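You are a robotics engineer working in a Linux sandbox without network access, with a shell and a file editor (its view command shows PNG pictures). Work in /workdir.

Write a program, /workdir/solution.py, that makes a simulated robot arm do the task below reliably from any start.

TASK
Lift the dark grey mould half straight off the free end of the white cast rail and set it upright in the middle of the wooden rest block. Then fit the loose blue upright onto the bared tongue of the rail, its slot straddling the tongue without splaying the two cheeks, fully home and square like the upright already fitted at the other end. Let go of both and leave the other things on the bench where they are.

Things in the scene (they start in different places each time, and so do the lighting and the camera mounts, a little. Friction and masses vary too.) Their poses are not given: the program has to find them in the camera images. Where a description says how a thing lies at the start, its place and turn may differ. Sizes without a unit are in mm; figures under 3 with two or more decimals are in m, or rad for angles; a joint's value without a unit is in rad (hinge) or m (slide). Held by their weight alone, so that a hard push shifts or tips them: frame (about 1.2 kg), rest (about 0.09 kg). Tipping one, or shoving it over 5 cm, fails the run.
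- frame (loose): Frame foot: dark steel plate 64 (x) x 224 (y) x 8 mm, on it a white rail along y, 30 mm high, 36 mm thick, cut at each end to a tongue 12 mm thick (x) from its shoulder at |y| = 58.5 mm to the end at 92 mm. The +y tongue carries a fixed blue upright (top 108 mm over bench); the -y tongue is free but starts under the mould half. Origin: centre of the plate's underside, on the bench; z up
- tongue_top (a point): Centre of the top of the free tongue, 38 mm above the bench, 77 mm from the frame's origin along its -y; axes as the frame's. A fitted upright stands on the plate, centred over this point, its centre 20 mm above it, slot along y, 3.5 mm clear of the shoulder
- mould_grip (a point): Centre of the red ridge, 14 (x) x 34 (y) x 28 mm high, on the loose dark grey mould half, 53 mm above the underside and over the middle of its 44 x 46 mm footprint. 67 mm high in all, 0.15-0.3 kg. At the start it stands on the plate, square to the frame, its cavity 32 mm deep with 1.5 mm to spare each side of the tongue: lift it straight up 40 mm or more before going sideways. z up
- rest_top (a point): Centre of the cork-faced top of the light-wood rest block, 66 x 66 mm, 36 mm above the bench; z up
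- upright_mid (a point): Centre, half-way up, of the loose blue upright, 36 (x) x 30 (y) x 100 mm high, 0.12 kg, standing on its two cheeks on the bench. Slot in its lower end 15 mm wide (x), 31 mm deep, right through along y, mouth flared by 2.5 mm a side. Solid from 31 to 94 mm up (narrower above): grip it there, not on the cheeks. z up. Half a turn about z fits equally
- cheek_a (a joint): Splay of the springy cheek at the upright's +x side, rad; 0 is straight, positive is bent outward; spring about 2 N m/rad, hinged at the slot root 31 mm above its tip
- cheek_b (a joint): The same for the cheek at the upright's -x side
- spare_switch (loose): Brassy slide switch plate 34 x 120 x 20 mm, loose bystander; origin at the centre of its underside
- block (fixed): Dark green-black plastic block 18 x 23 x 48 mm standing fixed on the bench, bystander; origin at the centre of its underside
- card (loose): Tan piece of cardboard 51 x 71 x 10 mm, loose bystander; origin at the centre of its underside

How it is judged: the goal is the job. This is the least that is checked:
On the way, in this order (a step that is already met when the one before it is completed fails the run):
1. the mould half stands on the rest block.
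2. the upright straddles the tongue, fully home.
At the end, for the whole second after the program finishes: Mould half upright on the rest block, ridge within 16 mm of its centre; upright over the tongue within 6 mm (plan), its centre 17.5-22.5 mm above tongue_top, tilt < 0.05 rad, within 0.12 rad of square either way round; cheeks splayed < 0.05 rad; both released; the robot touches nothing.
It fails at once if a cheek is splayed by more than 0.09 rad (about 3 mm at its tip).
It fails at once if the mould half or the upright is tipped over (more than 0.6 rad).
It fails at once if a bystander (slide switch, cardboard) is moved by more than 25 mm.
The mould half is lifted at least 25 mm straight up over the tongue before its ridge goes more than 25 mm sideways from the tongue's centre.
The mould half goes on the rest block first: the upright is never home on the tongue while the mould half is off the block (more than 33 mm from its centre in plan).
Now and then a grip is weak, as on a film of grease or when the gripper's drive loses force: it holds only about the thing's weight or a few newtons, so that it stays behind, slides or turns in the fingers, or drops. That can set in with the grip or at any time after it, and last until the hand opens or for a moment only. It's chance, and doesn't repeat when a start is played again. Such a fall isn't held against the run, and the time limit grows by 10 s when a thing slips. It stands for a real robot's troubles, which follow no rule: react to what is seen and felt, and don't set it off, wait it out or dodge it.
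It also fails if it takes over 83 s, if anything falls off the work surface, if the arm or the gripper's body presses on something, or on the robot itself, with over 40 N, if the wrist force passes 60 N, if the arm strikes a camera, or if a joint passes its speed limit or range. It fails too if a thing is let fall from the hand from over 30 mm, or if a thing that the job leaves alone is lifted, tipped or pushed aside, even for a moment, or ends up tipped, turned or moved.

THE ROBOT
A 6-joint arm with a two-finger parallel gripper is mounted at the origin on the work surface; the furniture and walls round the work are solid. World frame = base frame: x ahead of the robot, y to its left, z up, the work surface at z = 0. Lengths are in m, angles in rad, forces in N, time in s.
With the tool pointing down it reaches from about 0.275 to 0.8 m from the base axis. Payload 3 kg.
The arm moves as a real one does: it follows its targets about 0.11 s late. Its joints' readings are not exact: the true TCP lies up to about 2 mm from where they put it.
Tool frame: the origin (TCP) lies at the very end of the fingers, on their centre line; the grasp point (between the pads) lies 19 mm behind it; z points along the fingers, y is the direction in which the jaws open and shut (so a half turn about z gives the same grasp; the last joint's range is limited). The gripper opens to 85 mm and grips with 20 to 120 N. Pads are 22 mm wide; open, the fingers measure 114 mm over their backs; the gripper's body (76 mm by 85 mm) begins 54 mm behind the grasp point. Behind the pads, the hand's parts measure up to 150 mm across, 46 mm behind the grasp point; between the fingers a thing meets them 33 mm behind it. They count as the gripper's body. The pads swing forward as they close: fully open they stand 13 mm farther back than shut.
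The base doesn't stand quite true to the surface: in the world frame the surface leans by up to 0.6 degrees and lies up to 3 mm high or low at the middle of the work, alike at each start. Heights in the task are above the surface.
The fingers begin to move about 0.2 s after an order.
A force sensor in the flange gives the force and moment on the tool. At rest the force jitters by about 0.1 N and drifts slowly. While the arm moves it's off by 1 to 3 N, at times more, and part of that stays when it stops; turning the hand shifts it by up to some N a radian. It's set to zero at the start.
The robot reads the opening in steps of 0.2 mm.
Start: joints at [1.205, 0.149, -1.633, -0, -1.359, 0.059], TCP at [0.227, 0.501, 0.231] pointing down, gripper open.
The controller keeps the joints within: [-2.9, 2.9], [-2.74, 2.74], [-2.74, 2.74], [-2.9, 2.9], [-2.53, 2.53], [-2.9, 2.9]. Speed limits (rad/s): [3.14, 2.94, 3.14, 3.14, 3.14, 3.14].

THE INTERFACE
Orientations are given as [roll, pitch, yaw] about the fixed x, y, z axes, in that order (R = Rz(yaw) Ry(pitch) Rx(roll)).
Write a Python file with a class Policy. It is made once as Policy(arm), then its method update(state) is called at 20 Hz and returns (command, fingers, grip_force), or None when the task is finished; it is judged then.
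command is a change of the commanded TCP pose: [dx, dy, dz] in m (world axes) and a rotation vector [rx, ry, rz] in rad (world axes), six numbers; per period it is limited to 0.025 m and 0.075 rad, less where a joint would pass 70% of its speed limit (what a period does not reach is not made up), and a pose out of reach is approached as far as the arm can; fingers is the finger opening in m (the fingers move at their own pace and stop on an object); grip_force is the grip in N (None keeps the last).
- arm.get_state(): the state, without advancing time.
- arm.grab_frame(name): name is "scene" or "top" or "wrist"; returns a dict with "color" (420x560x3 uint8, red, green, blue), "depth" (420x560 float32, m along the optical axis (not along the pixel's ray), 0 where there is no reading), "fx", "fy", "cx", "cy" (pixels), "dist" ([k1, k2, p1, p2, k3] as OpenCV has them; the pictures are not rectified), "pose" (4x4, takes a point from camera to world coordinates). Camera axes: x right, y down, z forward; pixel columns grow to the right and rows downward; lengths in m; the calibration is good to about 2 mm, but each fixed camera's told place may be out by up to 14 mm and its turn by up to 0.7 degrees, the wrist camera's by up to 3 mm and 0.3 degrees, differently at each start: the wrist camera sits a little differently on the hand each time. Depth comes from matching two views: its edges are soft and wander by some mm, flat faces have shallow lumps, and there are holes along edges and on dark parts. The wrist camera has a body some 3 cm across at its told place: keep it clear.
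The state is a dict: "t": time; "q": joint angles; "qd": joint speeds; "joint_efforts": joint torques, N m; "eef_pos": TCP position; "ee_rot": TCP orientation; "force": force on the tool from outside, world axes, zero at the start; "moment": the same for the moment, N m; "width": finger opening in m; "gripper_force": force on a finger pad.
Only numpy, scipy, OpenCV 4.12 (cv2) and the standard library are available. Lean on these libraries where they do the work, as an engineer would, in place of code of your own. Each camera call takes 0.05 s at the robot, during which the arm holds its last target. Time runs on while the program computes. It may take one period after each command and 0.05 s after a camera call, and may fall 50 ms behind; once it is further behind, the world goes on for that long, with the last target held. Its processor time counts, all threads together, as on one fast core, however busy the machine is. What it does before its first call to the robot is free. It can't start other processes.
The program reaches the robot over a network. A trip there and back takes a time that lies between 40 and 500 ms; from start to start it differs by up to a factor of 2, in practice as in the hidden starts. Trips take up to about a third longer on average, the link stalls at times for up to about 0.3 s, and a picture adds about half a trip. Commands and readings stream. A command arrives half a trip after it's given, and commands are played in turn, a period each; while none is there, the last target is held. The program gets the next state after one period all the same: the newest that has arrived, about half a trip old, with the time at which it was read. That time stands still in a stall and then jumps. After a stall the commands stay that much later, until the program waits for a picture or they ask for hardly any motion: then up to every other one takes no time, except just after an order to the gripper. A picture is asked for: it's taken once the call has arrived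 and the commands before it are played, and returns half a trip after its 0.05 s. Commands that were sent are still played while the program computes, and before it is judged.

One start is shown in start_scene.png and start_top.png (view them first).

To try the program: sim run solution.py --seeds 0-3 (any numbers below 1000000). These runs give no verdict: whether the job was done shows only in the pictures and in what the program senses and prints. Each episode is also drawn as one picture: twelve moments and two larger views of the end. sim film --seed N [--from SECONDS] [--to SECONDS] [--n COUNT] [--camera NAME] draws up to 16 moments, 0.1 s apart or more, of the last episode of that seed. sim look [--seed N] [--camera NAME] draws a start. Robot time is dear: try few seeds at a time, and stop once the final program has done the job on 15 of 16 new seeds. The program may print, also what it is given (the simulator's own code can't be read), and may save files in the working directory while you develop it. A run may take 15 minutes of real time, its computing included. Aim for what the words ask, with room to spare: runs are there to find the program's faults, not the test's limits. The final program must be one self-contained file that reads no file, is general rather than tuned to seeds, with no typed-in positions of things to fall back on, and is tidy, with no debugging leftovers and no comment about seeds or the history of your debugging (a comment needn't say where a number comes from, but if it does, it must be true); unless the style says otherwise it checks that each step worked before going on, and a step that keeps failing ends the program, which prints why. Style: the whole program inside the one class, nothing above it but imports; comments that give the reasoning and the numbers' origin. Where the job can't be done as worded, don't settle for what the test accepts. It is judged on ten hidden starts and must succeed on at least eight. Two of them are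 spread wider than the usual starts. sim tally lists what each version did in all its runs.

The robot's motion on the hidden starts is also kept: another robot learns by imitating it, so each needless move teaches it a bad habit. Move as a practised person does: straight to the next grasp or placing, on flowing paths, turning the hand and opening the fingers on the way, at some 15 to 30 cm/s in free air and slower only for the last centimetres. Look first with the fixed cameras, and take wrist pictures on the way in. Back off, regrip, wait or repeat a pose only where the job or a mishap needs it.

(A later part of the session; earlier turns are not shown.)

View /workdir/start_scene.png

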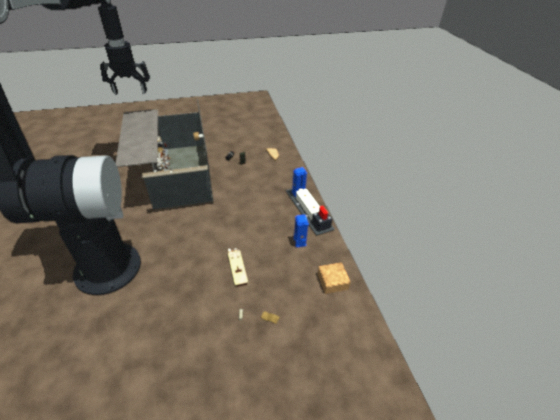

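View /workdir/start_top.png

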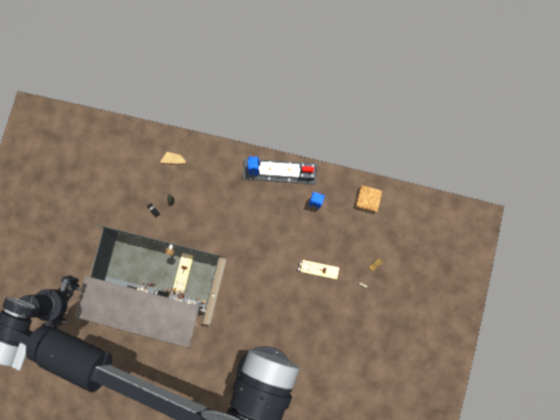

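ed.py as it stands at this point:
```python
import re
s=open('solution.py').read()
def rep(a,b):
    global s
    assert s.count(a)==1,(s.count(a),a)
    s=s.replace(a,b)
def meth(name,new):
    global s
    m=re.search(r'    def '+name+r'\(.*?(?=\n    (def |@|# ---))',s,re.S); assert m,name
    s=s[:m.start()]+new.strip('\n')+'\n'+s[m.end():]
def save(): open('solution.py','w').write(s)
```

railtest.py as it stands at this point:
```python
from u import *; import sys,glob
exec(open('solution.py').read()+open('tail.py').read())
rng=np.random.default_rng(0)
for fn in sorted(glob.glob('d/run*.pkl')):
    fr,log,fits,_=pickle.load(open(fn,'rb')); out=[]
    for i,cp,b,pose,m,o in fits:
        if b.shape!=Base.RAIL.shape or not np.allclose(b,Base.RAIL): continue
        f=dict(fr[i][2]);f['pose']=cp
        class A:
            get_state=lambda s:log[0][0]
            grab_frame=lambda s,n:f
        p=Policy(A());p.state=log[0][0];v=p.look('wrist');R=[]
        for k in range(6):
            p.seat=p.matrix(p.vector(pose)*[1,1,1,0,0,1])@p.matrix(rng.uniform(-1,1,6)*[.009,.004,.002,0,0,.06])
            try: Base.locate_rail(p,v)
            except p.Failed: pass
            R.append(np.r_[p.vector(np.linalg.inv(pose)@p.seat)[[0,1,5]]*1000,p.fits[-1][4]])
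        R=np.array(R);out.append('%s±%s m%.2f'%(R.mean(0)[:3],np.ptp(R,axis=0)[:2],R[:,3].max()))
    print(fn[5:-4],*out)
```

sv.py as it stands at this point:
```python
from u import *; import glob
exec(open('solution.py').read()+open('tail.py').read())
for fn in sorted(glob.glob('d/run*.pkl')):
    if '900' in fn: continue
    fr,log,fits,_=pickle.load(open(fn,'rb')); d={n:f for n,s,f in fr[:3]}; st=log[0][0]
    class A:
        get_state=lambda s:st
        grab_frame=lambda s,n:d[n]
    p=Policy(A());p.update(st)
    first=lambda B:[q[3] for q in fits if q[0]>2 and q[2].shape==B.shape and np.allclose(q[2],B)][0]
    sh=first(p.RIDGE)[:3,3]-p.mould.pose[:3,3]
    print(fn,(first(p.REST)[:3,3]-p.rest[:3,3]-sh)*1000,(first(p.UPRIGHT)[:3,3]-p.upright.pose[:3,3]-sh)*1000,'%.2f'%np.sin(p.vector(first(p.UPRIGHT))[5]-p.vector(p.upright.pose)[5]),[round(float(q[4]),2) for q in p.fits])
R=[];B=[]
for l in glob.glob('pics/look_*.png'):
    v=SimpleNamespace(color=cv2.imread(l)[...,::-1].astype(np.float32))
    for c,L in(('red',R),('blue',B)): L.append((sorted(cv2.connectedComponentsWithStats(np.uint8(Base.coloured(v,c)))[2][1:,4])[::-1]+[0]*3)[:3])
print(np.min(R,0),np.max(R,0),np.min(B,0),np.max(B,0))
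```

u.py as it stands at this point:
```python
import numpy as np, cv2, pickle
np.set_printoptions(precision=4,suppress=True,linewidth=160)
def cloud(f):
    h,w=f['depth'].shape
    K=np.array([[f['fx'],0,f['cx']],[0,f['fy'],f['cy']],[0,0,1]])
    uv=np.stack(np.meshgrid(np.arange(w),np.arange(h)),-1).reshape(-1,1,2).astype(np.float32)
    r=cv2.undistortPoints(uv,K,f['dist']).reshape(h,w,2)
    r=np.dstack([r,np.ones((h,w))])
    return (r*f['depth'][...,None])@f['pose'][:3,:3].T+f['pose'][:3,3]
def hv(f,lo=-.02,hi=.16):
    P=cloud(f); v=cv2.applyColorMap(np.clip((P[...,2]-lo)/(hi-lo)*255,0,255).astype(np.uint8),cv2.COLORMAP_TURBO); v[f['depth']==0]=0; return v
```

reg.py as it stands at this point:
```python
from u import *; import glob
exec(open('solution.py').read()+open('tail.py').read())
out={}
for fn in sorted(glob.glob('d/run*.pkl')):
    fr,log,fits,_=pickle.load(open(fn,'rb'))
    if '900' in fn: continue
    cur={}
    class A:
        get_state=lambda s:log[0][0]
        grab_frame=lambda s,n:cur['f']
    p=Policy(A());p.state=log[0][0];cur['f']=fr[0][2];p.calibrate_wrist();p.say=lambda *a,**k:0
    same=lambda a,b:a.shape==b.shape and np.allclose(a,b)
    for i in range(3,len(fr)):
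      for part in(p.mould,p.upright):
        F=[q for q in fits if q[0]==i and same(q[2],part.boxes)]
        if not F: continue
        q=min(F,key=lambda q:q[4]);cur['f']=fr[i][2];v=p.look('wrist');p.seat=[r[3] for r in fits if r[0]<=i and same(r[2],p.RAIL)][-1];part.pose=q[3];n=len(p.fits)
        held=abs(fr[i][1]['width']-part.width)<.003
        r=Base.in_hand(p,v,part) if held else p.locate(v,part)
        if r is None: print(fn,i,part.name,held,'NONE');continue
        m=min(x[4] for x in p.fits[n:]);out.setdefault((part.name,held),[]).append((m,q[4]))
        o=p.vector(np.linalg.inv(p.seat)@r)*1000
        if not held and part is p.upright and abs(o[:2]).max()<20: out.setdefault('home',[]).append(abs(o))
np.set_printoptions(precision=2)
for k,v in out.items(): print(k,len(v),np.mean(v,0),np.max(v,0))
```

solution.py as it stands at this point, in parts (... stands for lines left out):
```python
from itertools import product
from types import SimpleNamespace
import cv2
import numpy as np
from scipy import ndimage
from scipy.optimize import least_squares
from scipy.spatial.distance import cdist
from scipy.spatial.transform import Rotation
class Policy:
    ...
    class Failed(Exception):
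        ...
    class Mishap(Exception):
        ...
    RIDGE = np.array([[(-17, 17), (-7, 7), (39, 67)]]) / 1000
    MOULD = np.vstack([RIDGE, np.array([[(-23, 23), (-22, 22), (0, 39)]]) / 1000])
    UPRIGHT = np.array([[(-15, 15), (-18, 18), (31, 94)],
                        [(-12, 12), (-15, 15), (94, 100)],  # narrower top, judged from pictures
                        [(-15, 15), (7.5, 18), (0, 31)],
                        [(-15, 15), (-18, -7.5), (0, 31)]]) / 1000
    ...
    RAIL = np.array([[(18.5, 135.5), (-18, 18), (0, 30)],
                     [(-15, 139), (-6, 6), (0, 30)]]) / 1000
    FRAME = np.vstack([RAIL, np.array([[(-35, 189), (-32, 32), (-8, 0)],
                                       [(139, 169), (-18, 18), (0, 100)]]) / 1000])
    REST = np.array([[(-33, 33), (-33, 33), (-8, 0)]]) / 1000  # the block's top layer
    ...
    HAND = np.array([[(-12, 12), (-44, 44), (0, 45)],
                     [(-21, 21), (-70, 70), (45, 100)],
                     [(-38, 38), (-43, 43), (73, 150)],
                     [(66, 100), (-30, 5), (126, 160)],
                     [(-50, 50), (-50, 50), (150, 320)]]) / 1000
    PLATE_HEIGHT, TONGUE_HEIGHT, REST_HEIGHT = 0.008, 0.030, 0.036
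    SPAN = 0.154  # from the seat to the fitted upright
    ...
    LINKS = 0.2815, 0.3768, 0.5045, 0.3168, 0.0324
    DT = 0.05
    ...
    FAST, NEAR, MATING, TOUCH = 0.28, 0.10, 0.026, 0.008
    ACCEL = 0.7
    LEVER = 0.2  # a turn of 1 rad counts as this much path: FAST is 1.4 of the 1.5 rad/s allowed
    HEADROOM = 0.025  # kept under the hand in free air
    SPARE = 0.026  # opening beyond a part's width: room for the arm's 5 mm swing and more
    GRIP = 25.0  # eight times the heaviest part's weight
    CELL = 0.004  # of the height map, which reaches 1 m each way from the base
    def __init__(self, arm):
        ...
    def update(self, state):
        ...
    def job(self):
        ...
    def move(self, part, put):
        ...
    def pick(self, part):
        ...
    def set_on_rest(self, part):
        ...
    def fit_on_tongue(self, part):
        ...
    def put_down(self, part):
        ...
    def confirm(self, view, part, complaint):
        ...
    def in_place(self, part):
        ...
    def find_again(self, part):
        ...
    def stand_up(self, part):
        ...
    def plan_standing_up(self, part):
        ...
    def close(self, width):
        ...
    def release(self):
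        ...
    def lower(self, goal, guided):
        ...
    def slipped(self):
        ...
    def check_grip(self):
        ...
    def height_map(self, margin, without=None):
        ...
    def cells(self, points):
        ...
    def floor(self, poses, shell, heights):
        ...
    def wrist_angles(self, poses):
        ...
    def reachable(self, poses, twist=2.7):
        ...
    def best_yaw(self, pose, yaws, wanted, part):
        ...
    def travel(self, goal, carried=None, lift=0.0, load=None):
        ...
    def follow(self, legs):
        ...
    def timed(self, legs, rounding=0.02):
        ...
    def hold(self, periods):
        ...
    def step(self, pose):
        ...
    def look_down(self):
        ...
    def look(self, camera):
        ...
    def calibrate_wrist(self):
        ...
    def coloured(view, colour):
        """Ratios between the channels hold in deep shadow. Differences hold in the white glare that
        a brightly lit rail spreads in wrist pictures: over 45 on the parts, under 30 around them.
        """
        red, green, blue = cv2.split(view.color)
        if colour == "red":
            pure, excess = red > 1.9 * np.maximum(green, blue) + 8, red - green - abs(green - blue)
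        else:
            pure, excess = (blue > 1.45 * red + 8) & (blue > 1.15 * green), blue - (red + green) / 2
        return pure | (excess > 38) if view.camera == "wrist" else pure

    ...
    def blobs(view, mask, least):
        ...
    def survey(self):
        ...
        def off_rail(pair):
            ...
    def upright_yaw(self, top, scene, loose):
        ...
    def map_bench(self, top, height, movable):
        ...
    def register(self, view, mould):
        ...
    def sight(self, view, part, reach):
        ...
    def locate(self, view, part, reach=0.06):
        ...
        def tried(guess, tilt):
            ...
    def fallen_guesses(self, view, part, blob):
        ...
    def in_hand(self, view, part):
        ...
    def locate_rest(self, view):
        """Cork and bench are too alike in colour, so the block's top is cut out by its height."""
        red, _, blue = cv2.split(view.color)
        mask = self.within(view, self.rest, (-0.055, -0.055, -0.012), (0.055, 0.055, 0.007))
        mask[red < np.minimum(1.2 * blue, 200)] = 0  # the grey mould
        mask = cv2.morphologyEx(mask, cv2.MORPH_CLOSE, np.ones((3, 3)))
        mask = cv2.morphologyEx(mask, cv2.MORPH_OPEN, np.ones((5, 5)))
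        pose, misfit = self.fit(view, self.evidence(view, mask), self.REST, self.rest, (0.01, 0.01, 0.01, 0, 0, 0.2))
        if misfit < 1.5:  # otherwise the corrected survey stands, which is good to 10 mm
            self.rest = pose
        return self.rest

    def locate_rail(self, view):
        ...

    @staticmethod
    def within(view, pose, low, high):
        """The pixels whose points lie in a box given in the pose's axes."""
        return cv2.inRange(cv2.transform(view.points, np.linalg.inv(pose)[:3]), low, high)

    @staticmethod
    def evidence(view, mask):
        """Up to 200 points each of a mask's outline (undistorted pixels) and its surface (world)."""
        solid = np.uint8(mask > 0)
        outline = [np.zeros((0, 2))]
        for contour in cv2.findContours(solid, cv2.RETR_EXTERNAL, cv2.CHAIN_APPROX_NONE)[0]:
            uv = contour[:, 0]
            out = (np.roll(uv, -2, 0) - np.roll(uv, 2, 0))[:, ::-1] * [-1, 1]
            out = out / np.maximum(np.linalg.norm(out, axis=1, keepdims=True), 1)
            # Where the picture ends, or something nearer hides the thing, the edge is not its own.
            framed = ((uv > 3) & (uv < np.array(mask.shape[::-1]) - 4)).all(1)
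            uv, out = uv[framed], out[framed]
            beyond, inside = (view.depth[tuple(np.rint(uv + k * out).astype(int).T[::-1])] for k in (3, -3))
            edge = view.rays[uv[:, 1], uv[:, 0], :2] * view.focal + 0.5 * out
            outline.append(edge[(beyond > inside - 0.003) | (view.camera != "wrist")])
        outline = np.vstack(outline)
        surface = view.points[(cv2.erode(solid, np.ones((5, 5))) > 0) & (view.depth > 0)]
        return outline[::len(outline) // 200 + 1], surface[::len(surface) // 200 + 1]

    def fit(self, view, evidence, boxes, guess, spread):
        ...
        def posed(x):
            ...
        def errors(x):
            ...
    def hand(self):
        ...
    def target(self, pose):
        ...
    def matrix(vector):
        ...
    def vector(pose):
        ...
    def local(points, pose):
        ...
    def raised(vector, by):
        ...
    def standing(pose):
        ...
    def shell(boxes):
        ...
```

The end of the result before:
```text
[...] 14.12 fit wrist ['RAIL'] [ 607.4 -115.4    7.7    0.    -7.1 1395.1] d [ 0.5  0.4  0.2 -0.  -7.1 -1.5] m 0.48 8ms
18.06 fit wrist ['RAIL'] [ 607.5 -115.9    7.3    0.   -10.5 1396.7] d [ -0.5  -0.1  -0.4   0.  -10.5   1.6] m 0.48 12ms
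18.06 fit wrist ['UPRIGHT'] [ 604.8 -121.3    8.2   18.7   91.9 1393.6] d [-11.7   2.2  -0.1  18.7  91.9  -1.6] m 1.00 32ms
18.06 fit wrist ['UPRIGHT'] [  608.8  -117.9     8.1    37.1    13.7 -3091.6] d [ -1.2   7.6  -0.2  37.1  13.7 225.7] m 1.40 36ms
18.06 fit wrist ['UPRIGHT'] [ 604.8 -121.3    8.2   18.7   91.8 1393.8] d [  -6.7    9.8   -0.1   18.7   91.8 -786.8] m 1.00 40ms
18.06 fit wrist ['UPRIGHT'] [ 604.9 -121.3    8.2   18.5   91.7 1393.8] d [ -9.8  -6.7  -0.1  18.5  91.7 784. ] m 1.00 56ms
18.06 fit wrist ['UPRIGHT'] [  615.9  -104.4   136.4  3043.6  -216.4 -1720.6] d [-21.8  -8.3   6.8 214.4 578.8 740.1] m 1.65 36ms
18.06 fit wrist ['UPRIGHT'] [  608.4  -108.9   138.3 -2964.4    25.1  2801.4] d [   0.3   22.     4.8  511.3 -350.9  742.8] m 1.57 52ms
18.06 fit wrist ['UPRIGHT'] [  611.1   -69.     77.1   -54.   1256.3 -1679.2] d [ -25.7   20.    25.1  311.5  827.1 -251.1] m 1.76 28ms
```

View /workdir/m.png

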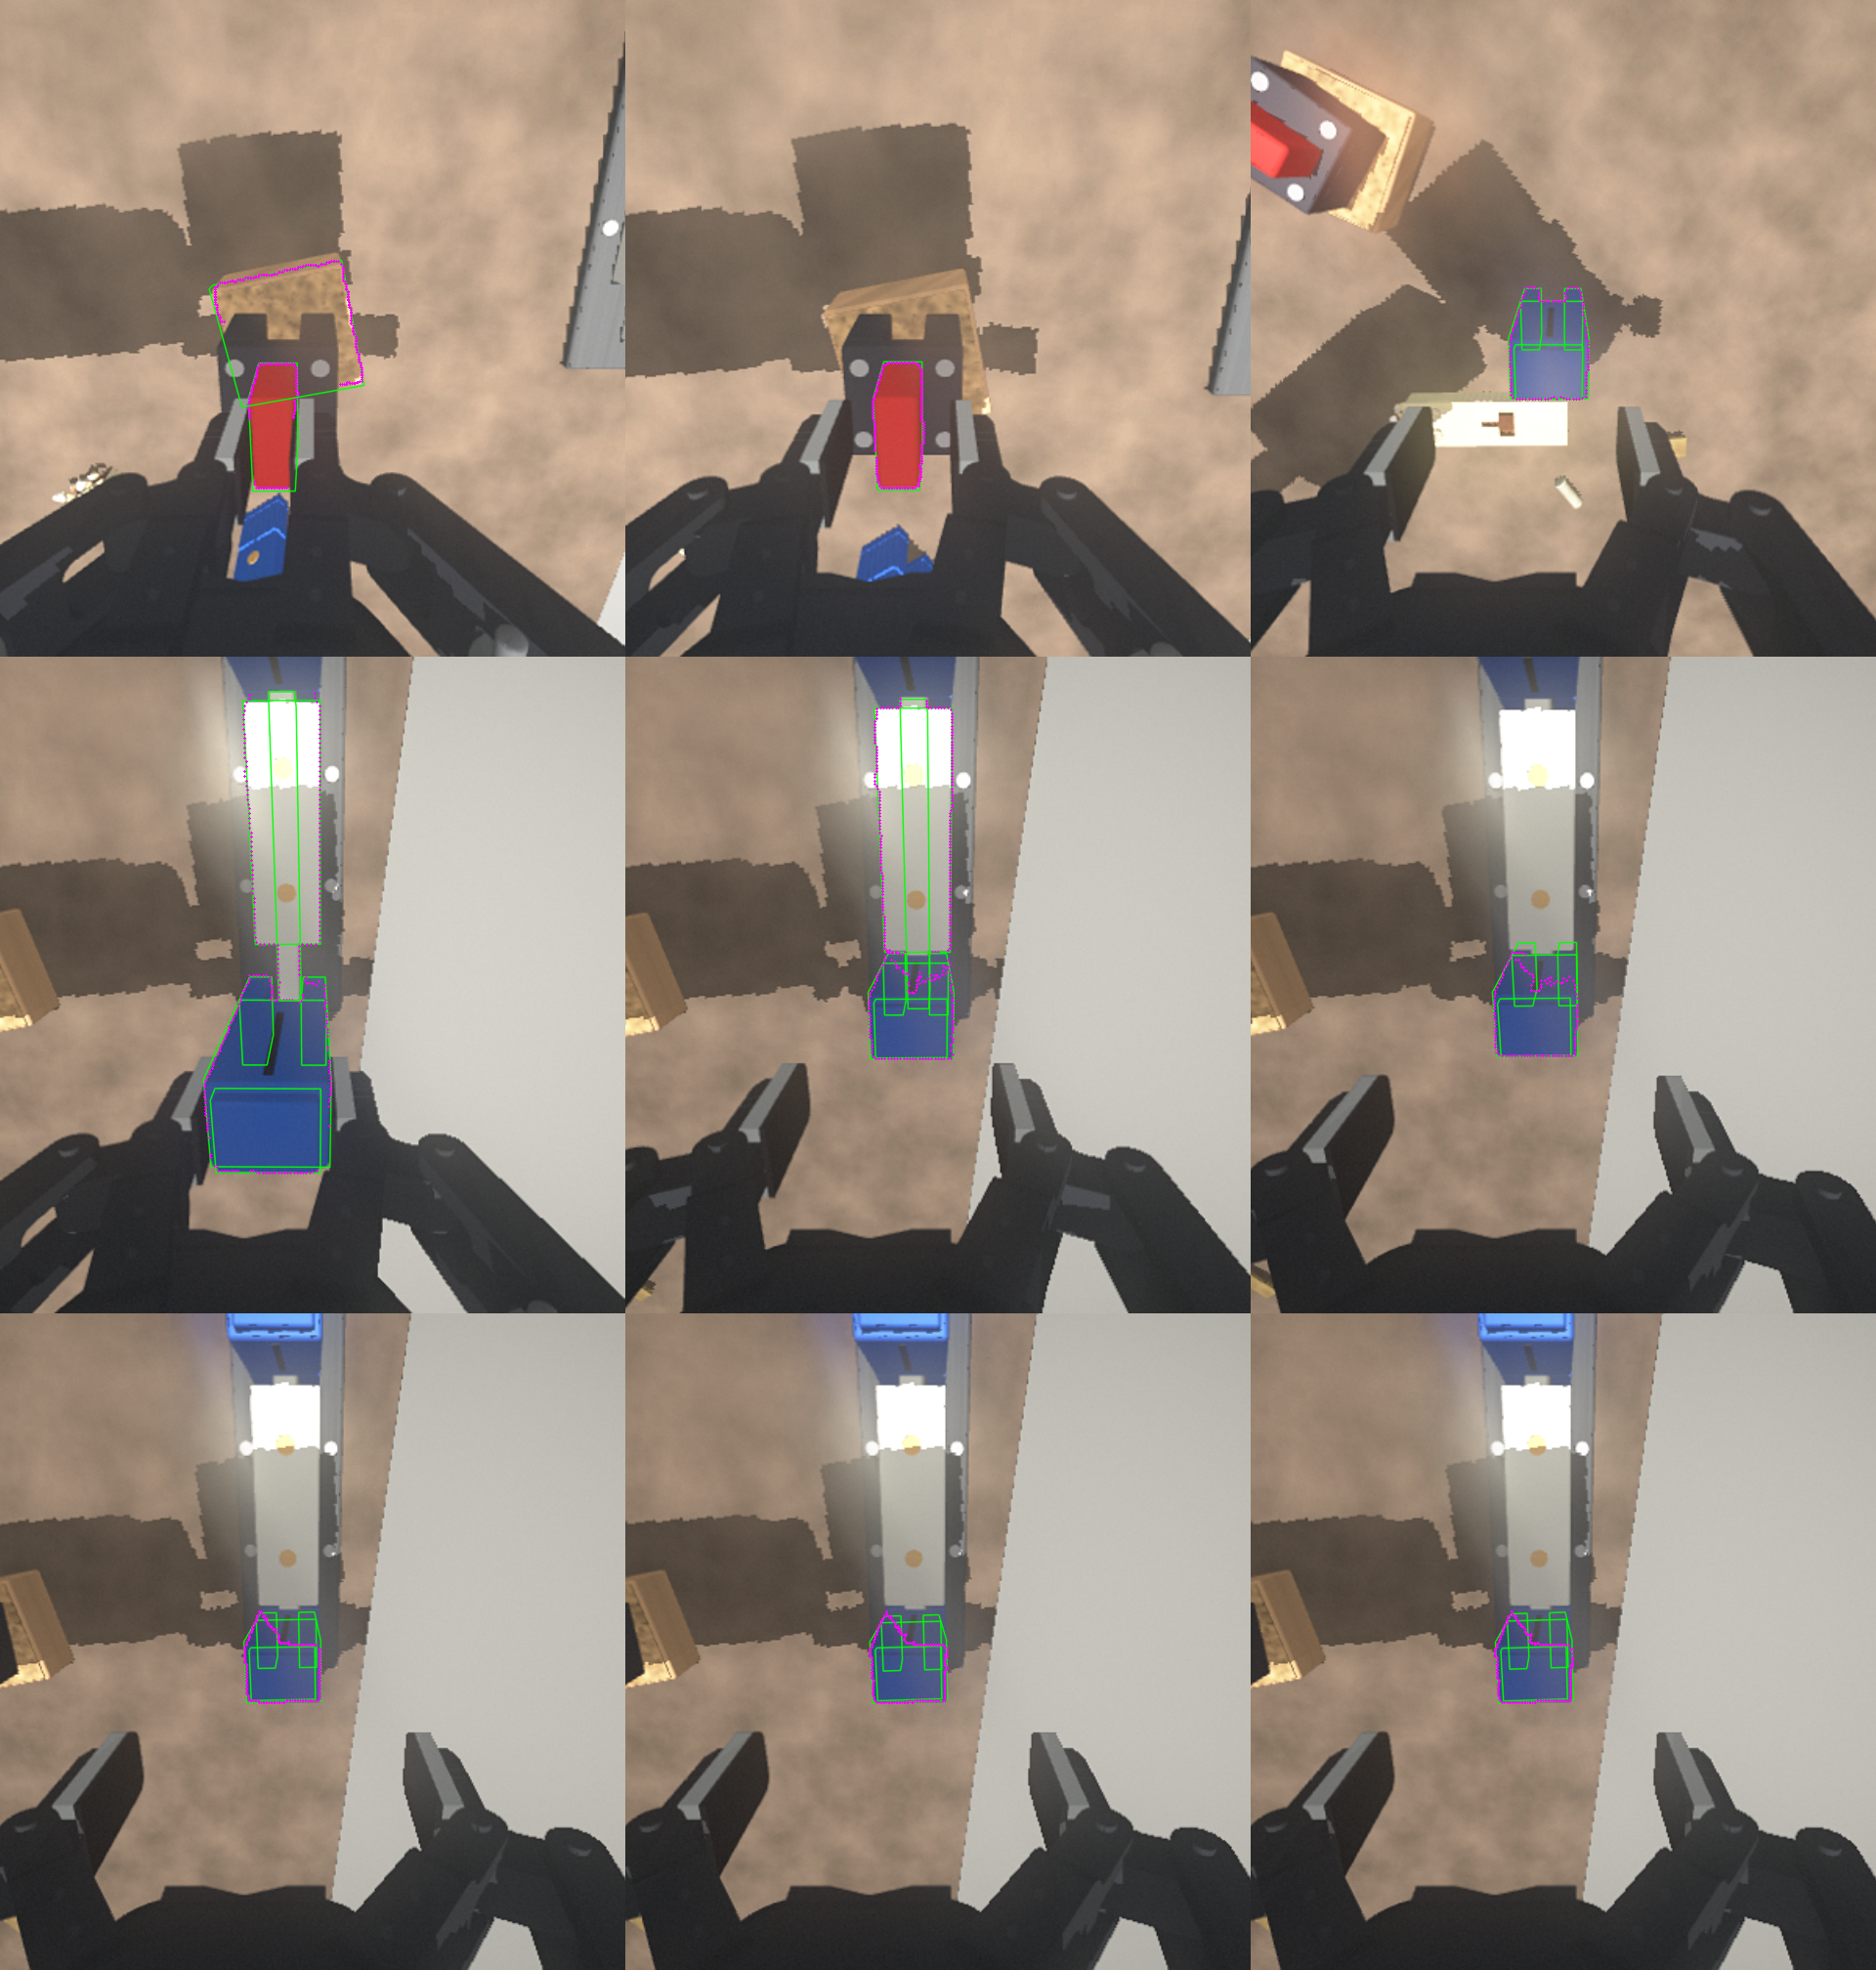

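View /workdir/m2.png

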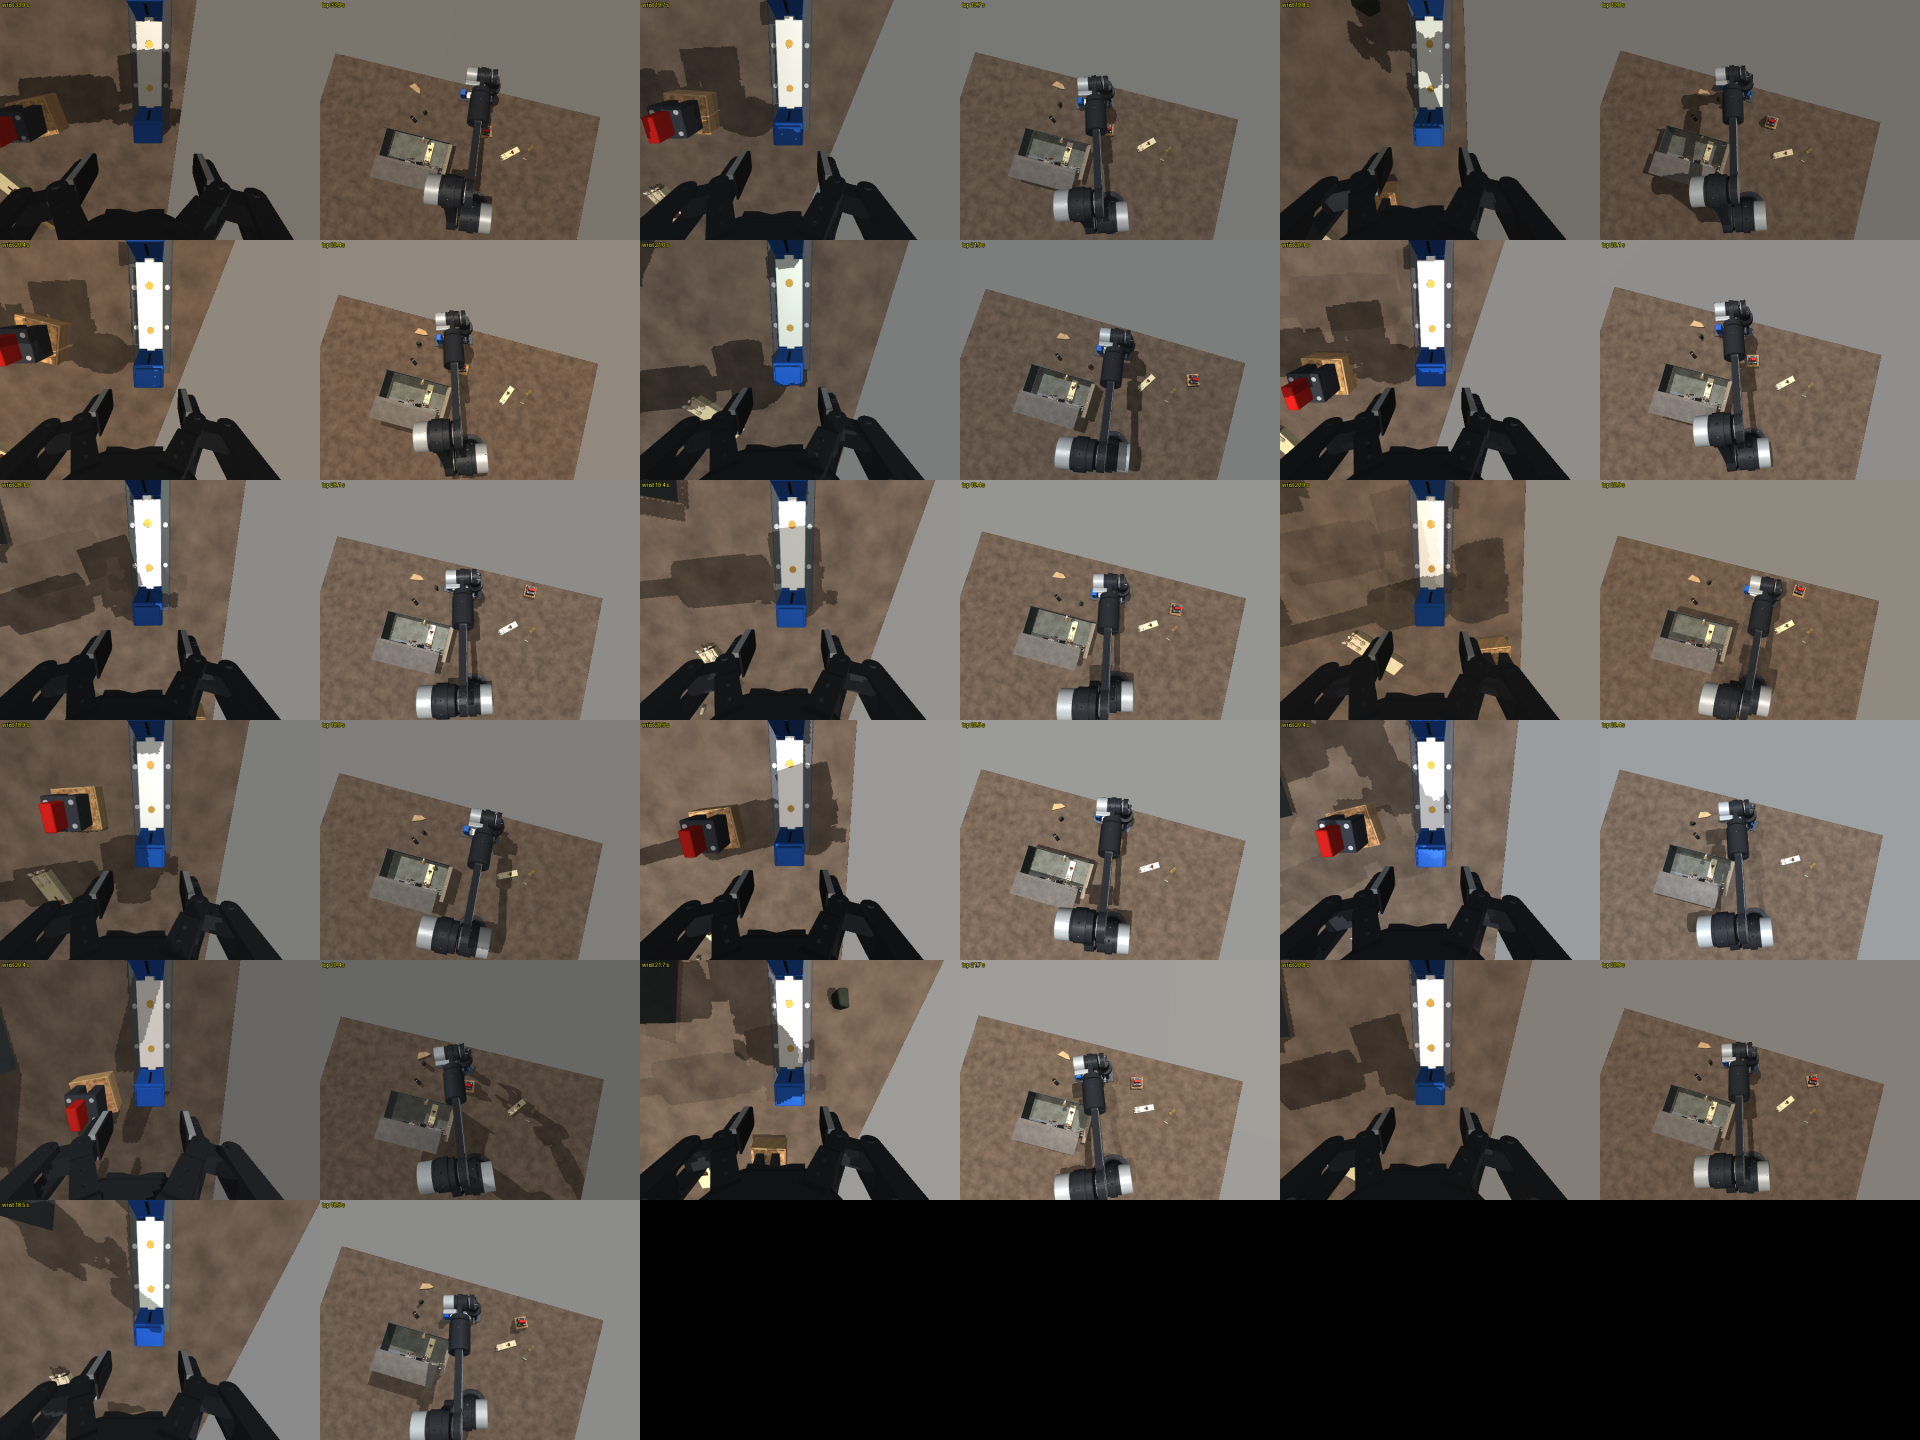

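```bash
cd /workdir; python3 - <<'E'
t=open('reg.py').read()
t=t.replace("exec(open('solution.py')","import sys;HZ=float(sys.argv[2])\ndef haze(f):\n    f=dict(f);w=np.exp(-((np.arange(420)-150)/110.)**2)[:,None,None];f['color']=np.uint8(np.clip((f['color']/255)**2.2+HZ*w*np.array([1,.9,.7]),0,1)**(1/2.2)*255);return f\nexec(open(sys.argv[1])").replace("cur['f']=fr[i][2]","cur['f']=haze(fr[i][2])").replace("print(fn,i,part.name,held,'NONE')","print(fn[5:-4]+':'+str(i),end=' ')")
t=t.replace("        o=p.vector","        if held and part is p.upright: out.setdefault('dheld',[]).append(abs((v.hand@r-q[3])@[0,0,.015,1])[:3]*1000)\n        o=p.vector").replace("np.set_printoptions(precision=2)","print();np.set_printoptions(precision=2)")
open('reg.py','w').write(t)
from ed import *
rep("""        \"\"\"Ratios between the channels hold in deep shadow. Differences hold in the white glare that
        a brightly lit rail spreads in wrist pictures: over 45 on the parts, under 30 around them.
""","""        \"\"\"Ratios between the channels hold in deep shadow, differences in the glare that a brightly
        lit rail spreads in wrist pictures. Their limit lies just above the bluish steel plate's.
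""")
rep("pure | (excess > 38) if","pure | (excess > 12 + 0.12 * np.maximum(red, blue)) if")
rep('''    def evidence(view, mask):
        """Up to 200 points each of a mask's outline (undistorted pixels) and its surface (world)."""''','''    def evidence(view, mask, contrast=15):
        """Up to 200 points each of a mask's outline (undistorted pixels) and its surface (world).

        An outline point is not the thing's own edge where the picture ends, where something nearer
        hides the thing, or where the colour steps by less than the contrast, as it fades into glare.
        """''')
rep("""            # Where the picture ends, or something nearer hides the thing, the edge is not its own.
""","")
rep("""            beyond, inside = (view.depth[tuple(np.rint(uv + k * out).astype(int).T[::-1])] for k in (3, -3))
""","""            beyond, inside = (tuple(np.rint(uv + k * out).astype(int).T[::-1]) for k in (3, -3))
            unhidden = (view.depth[beyond] > view.depth[inside] - 0.003) | (view.camera != "wrist")
            sharp = abs(view.color[beyond] - view.color[inside]).max(1) >= contrast
""")
rep("""edge[(beyond > inside - 0.003) | (view.camera != "wrist")]""","edge[unhidden & sharp]")
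rep("""        pose, misfit = self.fit(view, self.evidence(view, mask), self.REST,""","""        evidence = self.evidence(view, mask, contrast=0)
        pose, misfit = self.fit(view, evidence, self.REST,""")
save()
E
export OMP_NUM_THREADS=1 OPENBLAS_NUM_THREADS=1; for a in "v2.py 0.06" "solution.py 0" "solution.py 0.06" "solution.py 0.15"; do (python3 reg.py $a > "o_${a// /_}.txt" 2>&1 &) ; done; sleep 5; while pgrep -f 'python3 reg.py [vs]' >/dev/null; do sleep 2; done; tail -n 20 o_*.txt
```

```text
==> o_solution.py_0.06.txt <==

==> o_solution.py_0.15.txt <==

==> o_solution.py_0.txt <==

==> o_v2.py_0.06.txt <==
```

```bash
cd /workdir; export OMP_NUM_THREADS=1 OPENBLAS_NUM_THREADS=1; grep -c contrast solution.py; if ! grep -q home o_solution.py_0.txt; then for a in "v2.py 0.06" "solution.py 0" "solution.py 0.06" "solution.py 0.15"; do python3 reg.py $a > "o_${a// /_}.txt" 2>&1 & done; wait; fi; tail -n 20 o_*.txt
```

```text
5
==> o_solution.py_0.06.txt <==
3:7 
('mould half', False) 71 [0.46 0.55] [0.61 0.83]
('mould half', True) 30 [0.7  0.78] [0.91 0.89]
('upright', False) 68 [0.5  0.53] [0.79 1.05]
('upright', True) 30 [0.54 0.56] [0.65 0.62]
dheld 30 [0.06 0.05 0.06] [0.19 0.24 0.18]
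home 33 [ 0.97  0.61  0.26  4.62 20.54  5.29] [ 5.31  2.23  0.8  22.35 97.87 12.37]

==> o_solution.py_0.15.txt <==
1:7 1:9 1000:8 1003:6 1007:6 1007:8 2000:6 3:7 46:8 
('mould half', False) 71 [0.5  0.55] [0.66 0.83]
('mould half', True) 30 [0.75 0.78] [0.92 0.89]
('upright', False) 60 [0.54 0.52] [0.84 1.05]
('upright', True) 30 [0.59 0.56] [0.91 0.62]
dheld 30 [0.13 0.28 0.06] [0.75 3.25 0.16]
home 30 [ 1.2   0.76  0.26  6.06 17.33  4.98] [ 4.37  2.87  0.66 28.35 37.89 16.33]

==> o_solution.py_0.txt <==
3:7 
('mould half', False) 71 [0.46 0.55] [0.57 0.83]
('mould half', True) 30 [0.69 0.78] [0.93 0.89]
('upright', False) 68 [0.46 0.53] [0.77 1.05]
('upright', True) 30 [0.52 0.56] [0.59 0.62]
dheld 30 [0.08 0.1  0.06] [0.23 0.4  0.17]
home 33 [ 0.8   0.43  0.25  2.51 14.22  5.99] [ 4.34  1.22  0.56  6.54 23.57 15.1 ]

==> o_v2.py_0.06.txt <==
1:7 1:9 1003:8 2000:6 2000:9 2000:12 24:10 3:7 46:8 
('mould half', False) 71 [0.51 0.55] [0.78 0.83]
('mould half', True) 30 [0.77 0.78] [0.95 0.89]
('upright', False) 60 [0.54 0.5 ] [0.88 1.05]
('upright', True) 30 [0.59 0.56] [0.74 0.62]
dheld 30 [0.1  0.13 0.05] [0.52 0.38 0.16]
home 28 [ 0.81  0.73  0.21  5.42 16.82  5.42] [ 4.04  2.78  0.57 26.51 40.43 20.97]
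```

```bash
cd /workdir; export OMP_NUM_THREADS=1 OPENBLAS_NUM_THREADS=1; python3 railtest.py > rt.txt & python3 sv.py > sv.txt; wait; grep -o 'm[0-9.]*' rt.txt | sort | tail -2; grep -o '±\[[^]]*\]' rt.txt | sort | tail -2; cut -c6- sv.txt | tail -30
```

```bash
cd /workdir; awk 'length>120' solution.py; md5sum solution.py; for r in 2000 3000-3007 3008-3015; do sim run solution.py --seeds $r | sed 's/(forces smoothed.*limit)//' | grep -v -e drawn -e printed | tee fin_$r.txt; grep -q -i -e stopped -e 'not home' fin_$r.txt && break; done; true
```

```text
m0.60
m0.72
±[0.5 0. ]
±[0.5 0.1]
0.pkl [-2.5 -4.3 -0.7] [-3.9  6.9  0.7] 0.05 [0.79, 0.57, 0.41, 0.38]
1.pkl [-3.4  2.8 -0.3] [ 2.3  0.3 -0.8] -0.03 [0.73, 0.6, 0.43, 0.27]
1000.pkl [-3.8 -0.3  0.5] [ 1.5 -8.4 -0.4] -0.03 [0.59, 0.34, 0.86, 0.61]
1001.pkl [ 4.7  3.2 -0.6] [-7.4  3.1  0.2] -0.07 [0.58, 0.32, 0.68, 0.6]
1002.pkl [-0.9 -1.6 -0.6] [-1.9  0.3  0.2] -0.01 [0.55, 0.39, 0.81, 0.65]
1003.pkl [-2.3 -0.2 -0.5] [-1.6  7.1  0.1] -0.04 [0.7, 0.73, 0.39, 0.43]
1004.pkl [ 1.8 -0.6  0.1] [ 1.8 -0.   0. ] 0.17 [0.38, 0.66, 0.37, 0.64]
1005.pkl [-1.6  0.3 -1.1] [-0.  -2.3 -0.2] -0.05 [0.53, 0.4, 0.86, 0.6]
1006.pkl [-0.6  1.5 -0.1] [-4.2 -0.4 -0.3] -0.03 [0.54, 0.3, 0.61, 0.68]
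1007.pkl [-5.8  0.3 -0.8] [-4.2 -2.6 -1. ] -0.07 [0.76, 0.71, 0.84, 0.4]
1012.pkl [-0.2 -3.2 -0.1] [ 1.5 -3.5 -1.1] 0.01 [0.33, 0.3, 0.69, 0.67]
1015.pkl [ 2.5  1.4 -0.6] [ 3.1  4.1 -0. ] 0.05 [0.71, 0.63, 0.35, 0.33]
2.pkl [-1.5  1.2 -0.3] [ 1.3 -0.2  0.3] -0.04 [0.4, 0.41, 0.72, 0.58]
2000.pkl [ 3.1 -0.9 -0.1] [ 2.  -3.8 -0.3] 0.01 [0.44, 0.36, 0.54, 0.66]
24.pkl [-6.5  3.4 -1.1] [3.8 4.  0.1] 0.03 [0.86, 0.72, 0.6, 0.34]
28.pkl [-2.3 -1.6 -0.3] [-7.  -3.8 -1.1] -0.03 [0.41, 0.31, 0.6, 0.69]
3.pkl [-3.3  5.6 -0.6] [3.  0.4 0.2] -0.01 [0.41, 0.38, 0.63, 0.59]
34.pkl [-3.   3.3 -0.8] [-2.8  7.7  0.4] -0.04 [0.66, 0.63, 0.42, 0.37]
35.pkl [-2.5 -0.6 -1.4] [ 5.8 -1.1  0.1] -0.02 [0.62, 0.55, 0.47, 0.33]
4.pkl [ 0.1 -0.8 -0.3] [ 2.7 -3.1 -0.5] 0.10 [0.43, 0.38, 0.78, 0.7]
40.pkl [ 3.3 -1.  -0.8] [0.4 2.8 0.4] -0.10 [0.65, 0.51, 0.54, 0.37]
42.pkl [-0.8  2.4 -0.7] [ 4.9 -2.5  0.4] -0.01 [0.68, 0.7, 0.41, 0.4]
46.pkl [ 0.1  0.6 -0.6] [ 3.9 -0.9  0.6] -0.06 [0.66, 0.58, 0.43, 0.39]
5.pkl [ 0.7 -3.5 -0.5] [-1.4 -6.4  0.7] 0.04 [0.51, 0.43, 0.73, 0.53]
50.pkl [0.2 0.9 0.1] [ 0.5 -3.5 -0.5] -0.00 [0.34, 0.33, 0.61, 0.66]
58.pkl [-8.   0.4 -1. ] [-2.7  2.1 -0.2] -0.03 [0.51, 0.32, 0.72, 0.61]
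6.pkl [ 0.8  0.9 -0.4] [-3.9 -0.3 -0.5] 0.08 [0.74, 0.6, 0.5, 0.3]
8.pkl [ 2.4 -2.3 -0.6] [-0.6  7.1  0. ] -0.06 [0.72, 0.66, 0.61, 0.44]
Traceback (most recent call last):
  File "/workdir/sv.py", line 16, in <module>
    for c,L in(('red',R),('blue',B)): L.append((sorted(cv2.connectedComponentsWithStats(np.uint8(Base.coloured(v,c)))[2][1:,4])[::-1]+[0]*3)[:3])
                                                                                                 ~~~~~~~~~~~~~^^^^^
  File "<string>", line 545, in coloured
AttributeError: 'types.SimpleNamespace' object has no attribute 'camera'
```

```text
fa7bc3ae9d6aa1551e10f70383e277ef  solution.py
seed 2000: ran (19.52 s, 0.05 s of it while the program computed)
  peaks : {'wrist_N': 17.13, 'joint_speed': 0.28}
    Done: the mould half is on the rest block and the upright is home.
1 run
seed 3000: ran (19.17 s, 0.23 s of it while the program computed)
  peaks : {'wrist_N': 22.83, 'joint_speed': 0.46}
    Done: the mould half is on the rest block and the upright is home.
seed 3001: ran (18.27 s, 0.25 s of it while the program computed)
  peaks : {'wrist_N': 15.02, 'joint_speed': 0.25}
    Done: the mould half is on the rest block and the upright is home.
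seed 3002: ran (20.53 s, 0.09 s of it while the program computed)
  peaks : {'wrist_N': 9.99, 'joint_speed': 0.52}
    Done: the mould half is on the rest block and the upright is home.
seed 3003: ran (18.97 s)
  peaks : {'wrist_N': 14.37, 'joint_speed': 0.26}
    Done: the mould half is on the rest block and the upright is home.
seed 3004: ran (20.67 s, 0.11 s of it while the program computed)
  peaks : {'wrist_N': 11.37, 'joint_speed': 0.3}
    Done: the mould half is on the rest block and the upright is home.
seed 3005: ran (21.17 s, 0.13 s of it while the program computed)
  peaks : {'wrist_N': 10.57, 'joint_speed': 0.42}
    Done: the mould half is on the rest block and the upright is home.
seed 3006: ran (21.47 s, 0.09 s of it while the program computed)
  peaks : {'wrist_N': 19.76, 'joint_speed': 0.53}
    Done: the mould half is on the rest block and the upright is home.
seed 3007: ran (20.1 s, 0.12 s of it while the program computed)
  peaks : {'wrist_N': 25.38, 'joint_speed': 0.24}
    Done: the mould half is on the rest block and the upright is home.
8 run
seed 3008: ran (20.3 s, 0.12 s of it while the program computed)
  peaks : {'wrist_N': 6.41, 'joint_speed': 0.32}
    Done: the mould half is on the rest block and the upright is home.
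seed 3009: ran (19.8 s, 0.08 s of it while the program computed)
  peaks : {'wrist_N': 15.74, 'joint_speed': 0.35}
    Done: the mould half is on the rest block and the upright is home.
seed 3010: ran (21.57 s, 0.1 s of it while the program computed)
  peaks : {'wrist_N': 24.48, 'joint_speed': 0.31}
    Done: the mould half is on the rest block and the upright is home.
seed 3011: ran (20.77 s, 0.12 s of it while the program computed)
  peaks : {'wrist_N': 13.94, 'joint_speed': 0.52}
    Done: the mould half is on the rest block and the upright is home.
seed 3012: ran (19.22 s, 0.08 s of it while the program computed)
  peaks : {'wrist_N': 13.67, 'joint_speed': 0.22}
    Done: the mould half is on the rest block and the upright is home.
seed 3013: ran (19.81 s, 0.15 s of it while the program computed)
  peaks : {'wrist_N': 11.15, 'joint_speed': 0.46}
    Done: the mould half is on the rest block and the upright is home.
seed 3014: ran (24.45 s, 0.08 s of it while the program computed)
  peaks : {'wrist_N': 14.55, 'joint_speed': 0.4}
    At 5.5 s the mould half slipped out of the fingers.
    Done: the mould half is on the rest block and the upright is home.
seed 3015: ran (18.07 s, 0.07 s of it while the program computed)
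  peaks : {'wrist_N': 10.6, 'joint_speed': 0.4}
    Done: the mould half is on the rest block and the upright is home.
8 run
```

```bash
cd /workdir; python3 -c "
from u import *;import glob
I=[cv2.resize(cv2.imread(glob.glob(f'pics/film_*_{s}.png')[0])[675:],(640,240),interpolation=cv2.INTER_AREA) for s in range(3000,3016)];I+=[I[0]*0]*2
cv2.imwrite('m2.png',np.vstack([np.hstack(I[j:j+3]) for j in range(0,18,3)]))"; sim tally | tail -30; md5sum solution.py; grep -c -i -e seed -e debug -e 'open(' solution.py; grep '^[^ ]' solution.py
```

View /workdir/m2.png

```text
versions 1-7: 22 runs
version 8, dev.py: 1 runs, on seeds 5; peak wrist force 11 N, highest fall 54 mm, largest shift of a thing to be left alone 0 mm
version 9, dev.py: 2 runs, on seeds 1,3; peak wrist force 19 N, highest fall 42 mm, largest shift of a thing to be left alone 0 mm
version 10, dev.py: 2 runs, on seeds 8,24; peak wrist force 22 N, highest fall 62 mm, largest shift of a thing to be left alone 0 mm
version 11, dev.py: 1 runs, on seeds 42; peak wrist force 9 N, highest fall 0 mm, largest shift of a thing to be left alone 0 mm
version 12, dev.py: 1 runs, on seeds 35; peak wrist force 57 N, highest fall 0 mm, largest shift of a thing to be left alone 0 mm
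version 13, dev.py: 8 runs, on seeds 1000-1007; peak wrist force 23 N, highest fall 1 mm, largest shift of a thing to be left alone 0 mm
version 14, solution.py: 8 runs, on seeds 1008-1015; peak wrist force 29 N, highest fall 0 mm, largest shift of a thing to be left alone 0 mm
version 15, dev.py: 2 runs, on seeds 1012,1015; peak wrist force 21 N, highest fall 0 mm, largest shift of a thing to be left alone 0 mm
version 16, dev.py: 1 runs, on seeds 1015; peak wrist force 19 N, highest fall 0 mm, largest shift of a thing to be left alone 0 mm
version 17, solution.py: 16 runs, on seeds 2000-2015; peak wrist force 32 N, highest fall 0 mm, largest shift of a thing to be left alone 0 mm
version 18, dev.py: 1 runs, on seeds 2000; peak wrist force 16 N, highest fall 0 mm, largest shift of a thing to be left alone 0 mm
version 19, solution.py as it stands: 17 runs, on seeds 2000,3000-3015; peak wrist force 25 N, highest fall 0 mm, largest shift of a thing to be left alone 0 mm
fa7bc3ae9d6aa1551e10f70383e277ef  solution.py
0
from itertools import product
from types import SimpleNamespace
import cv2
import numpy as np
from scipy import ndimage
from scipy.optimize import least_squares
from scipy.spatial.distance import cdist
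from scipy.spatial.transform import Rotation
class Policy:
```

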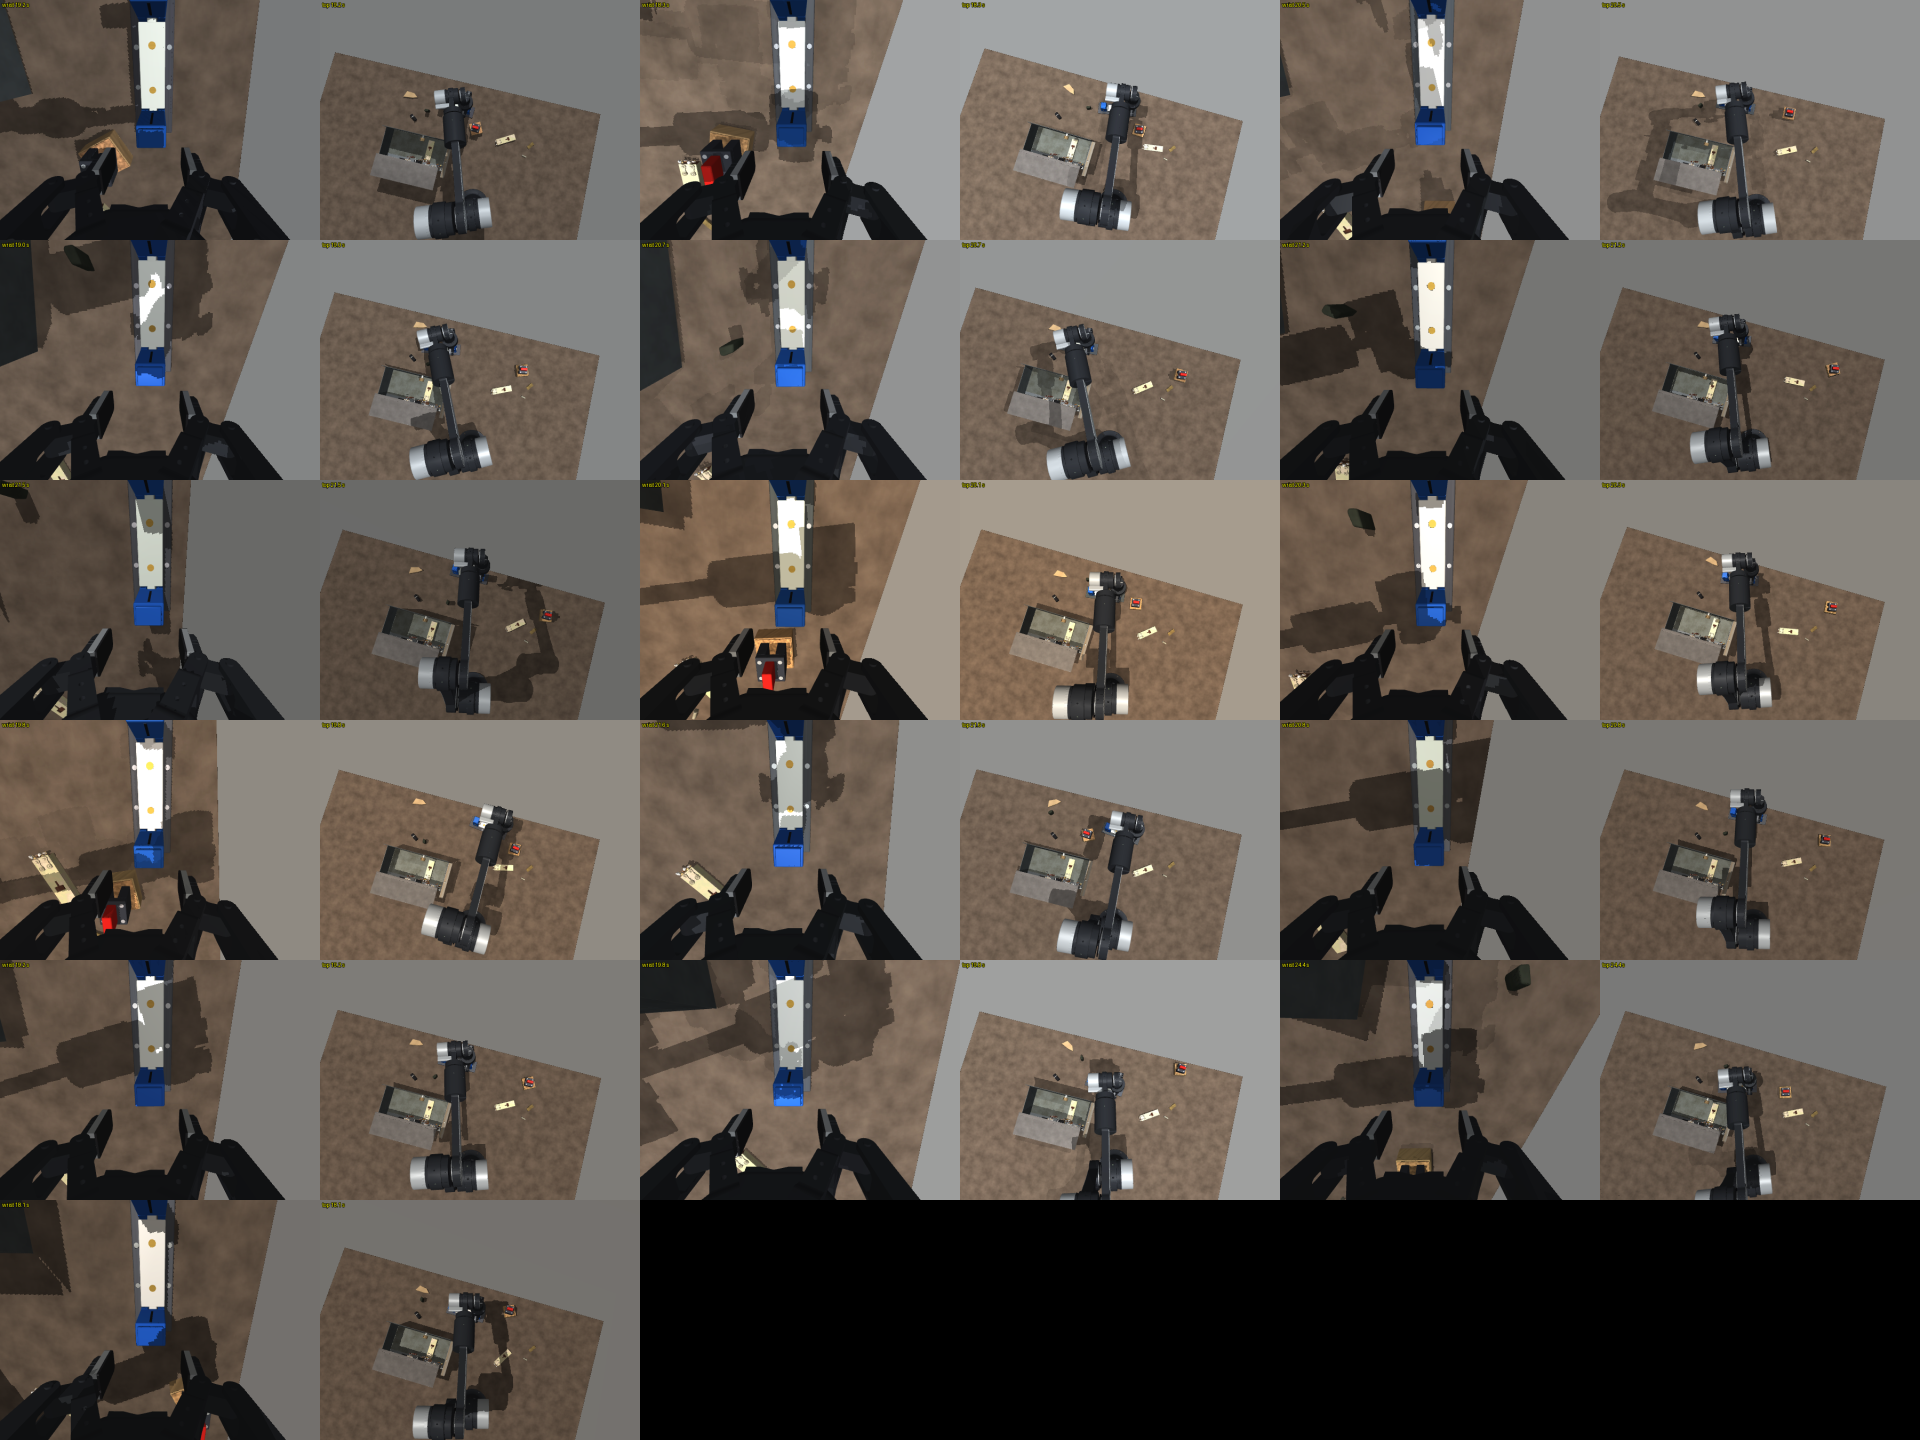

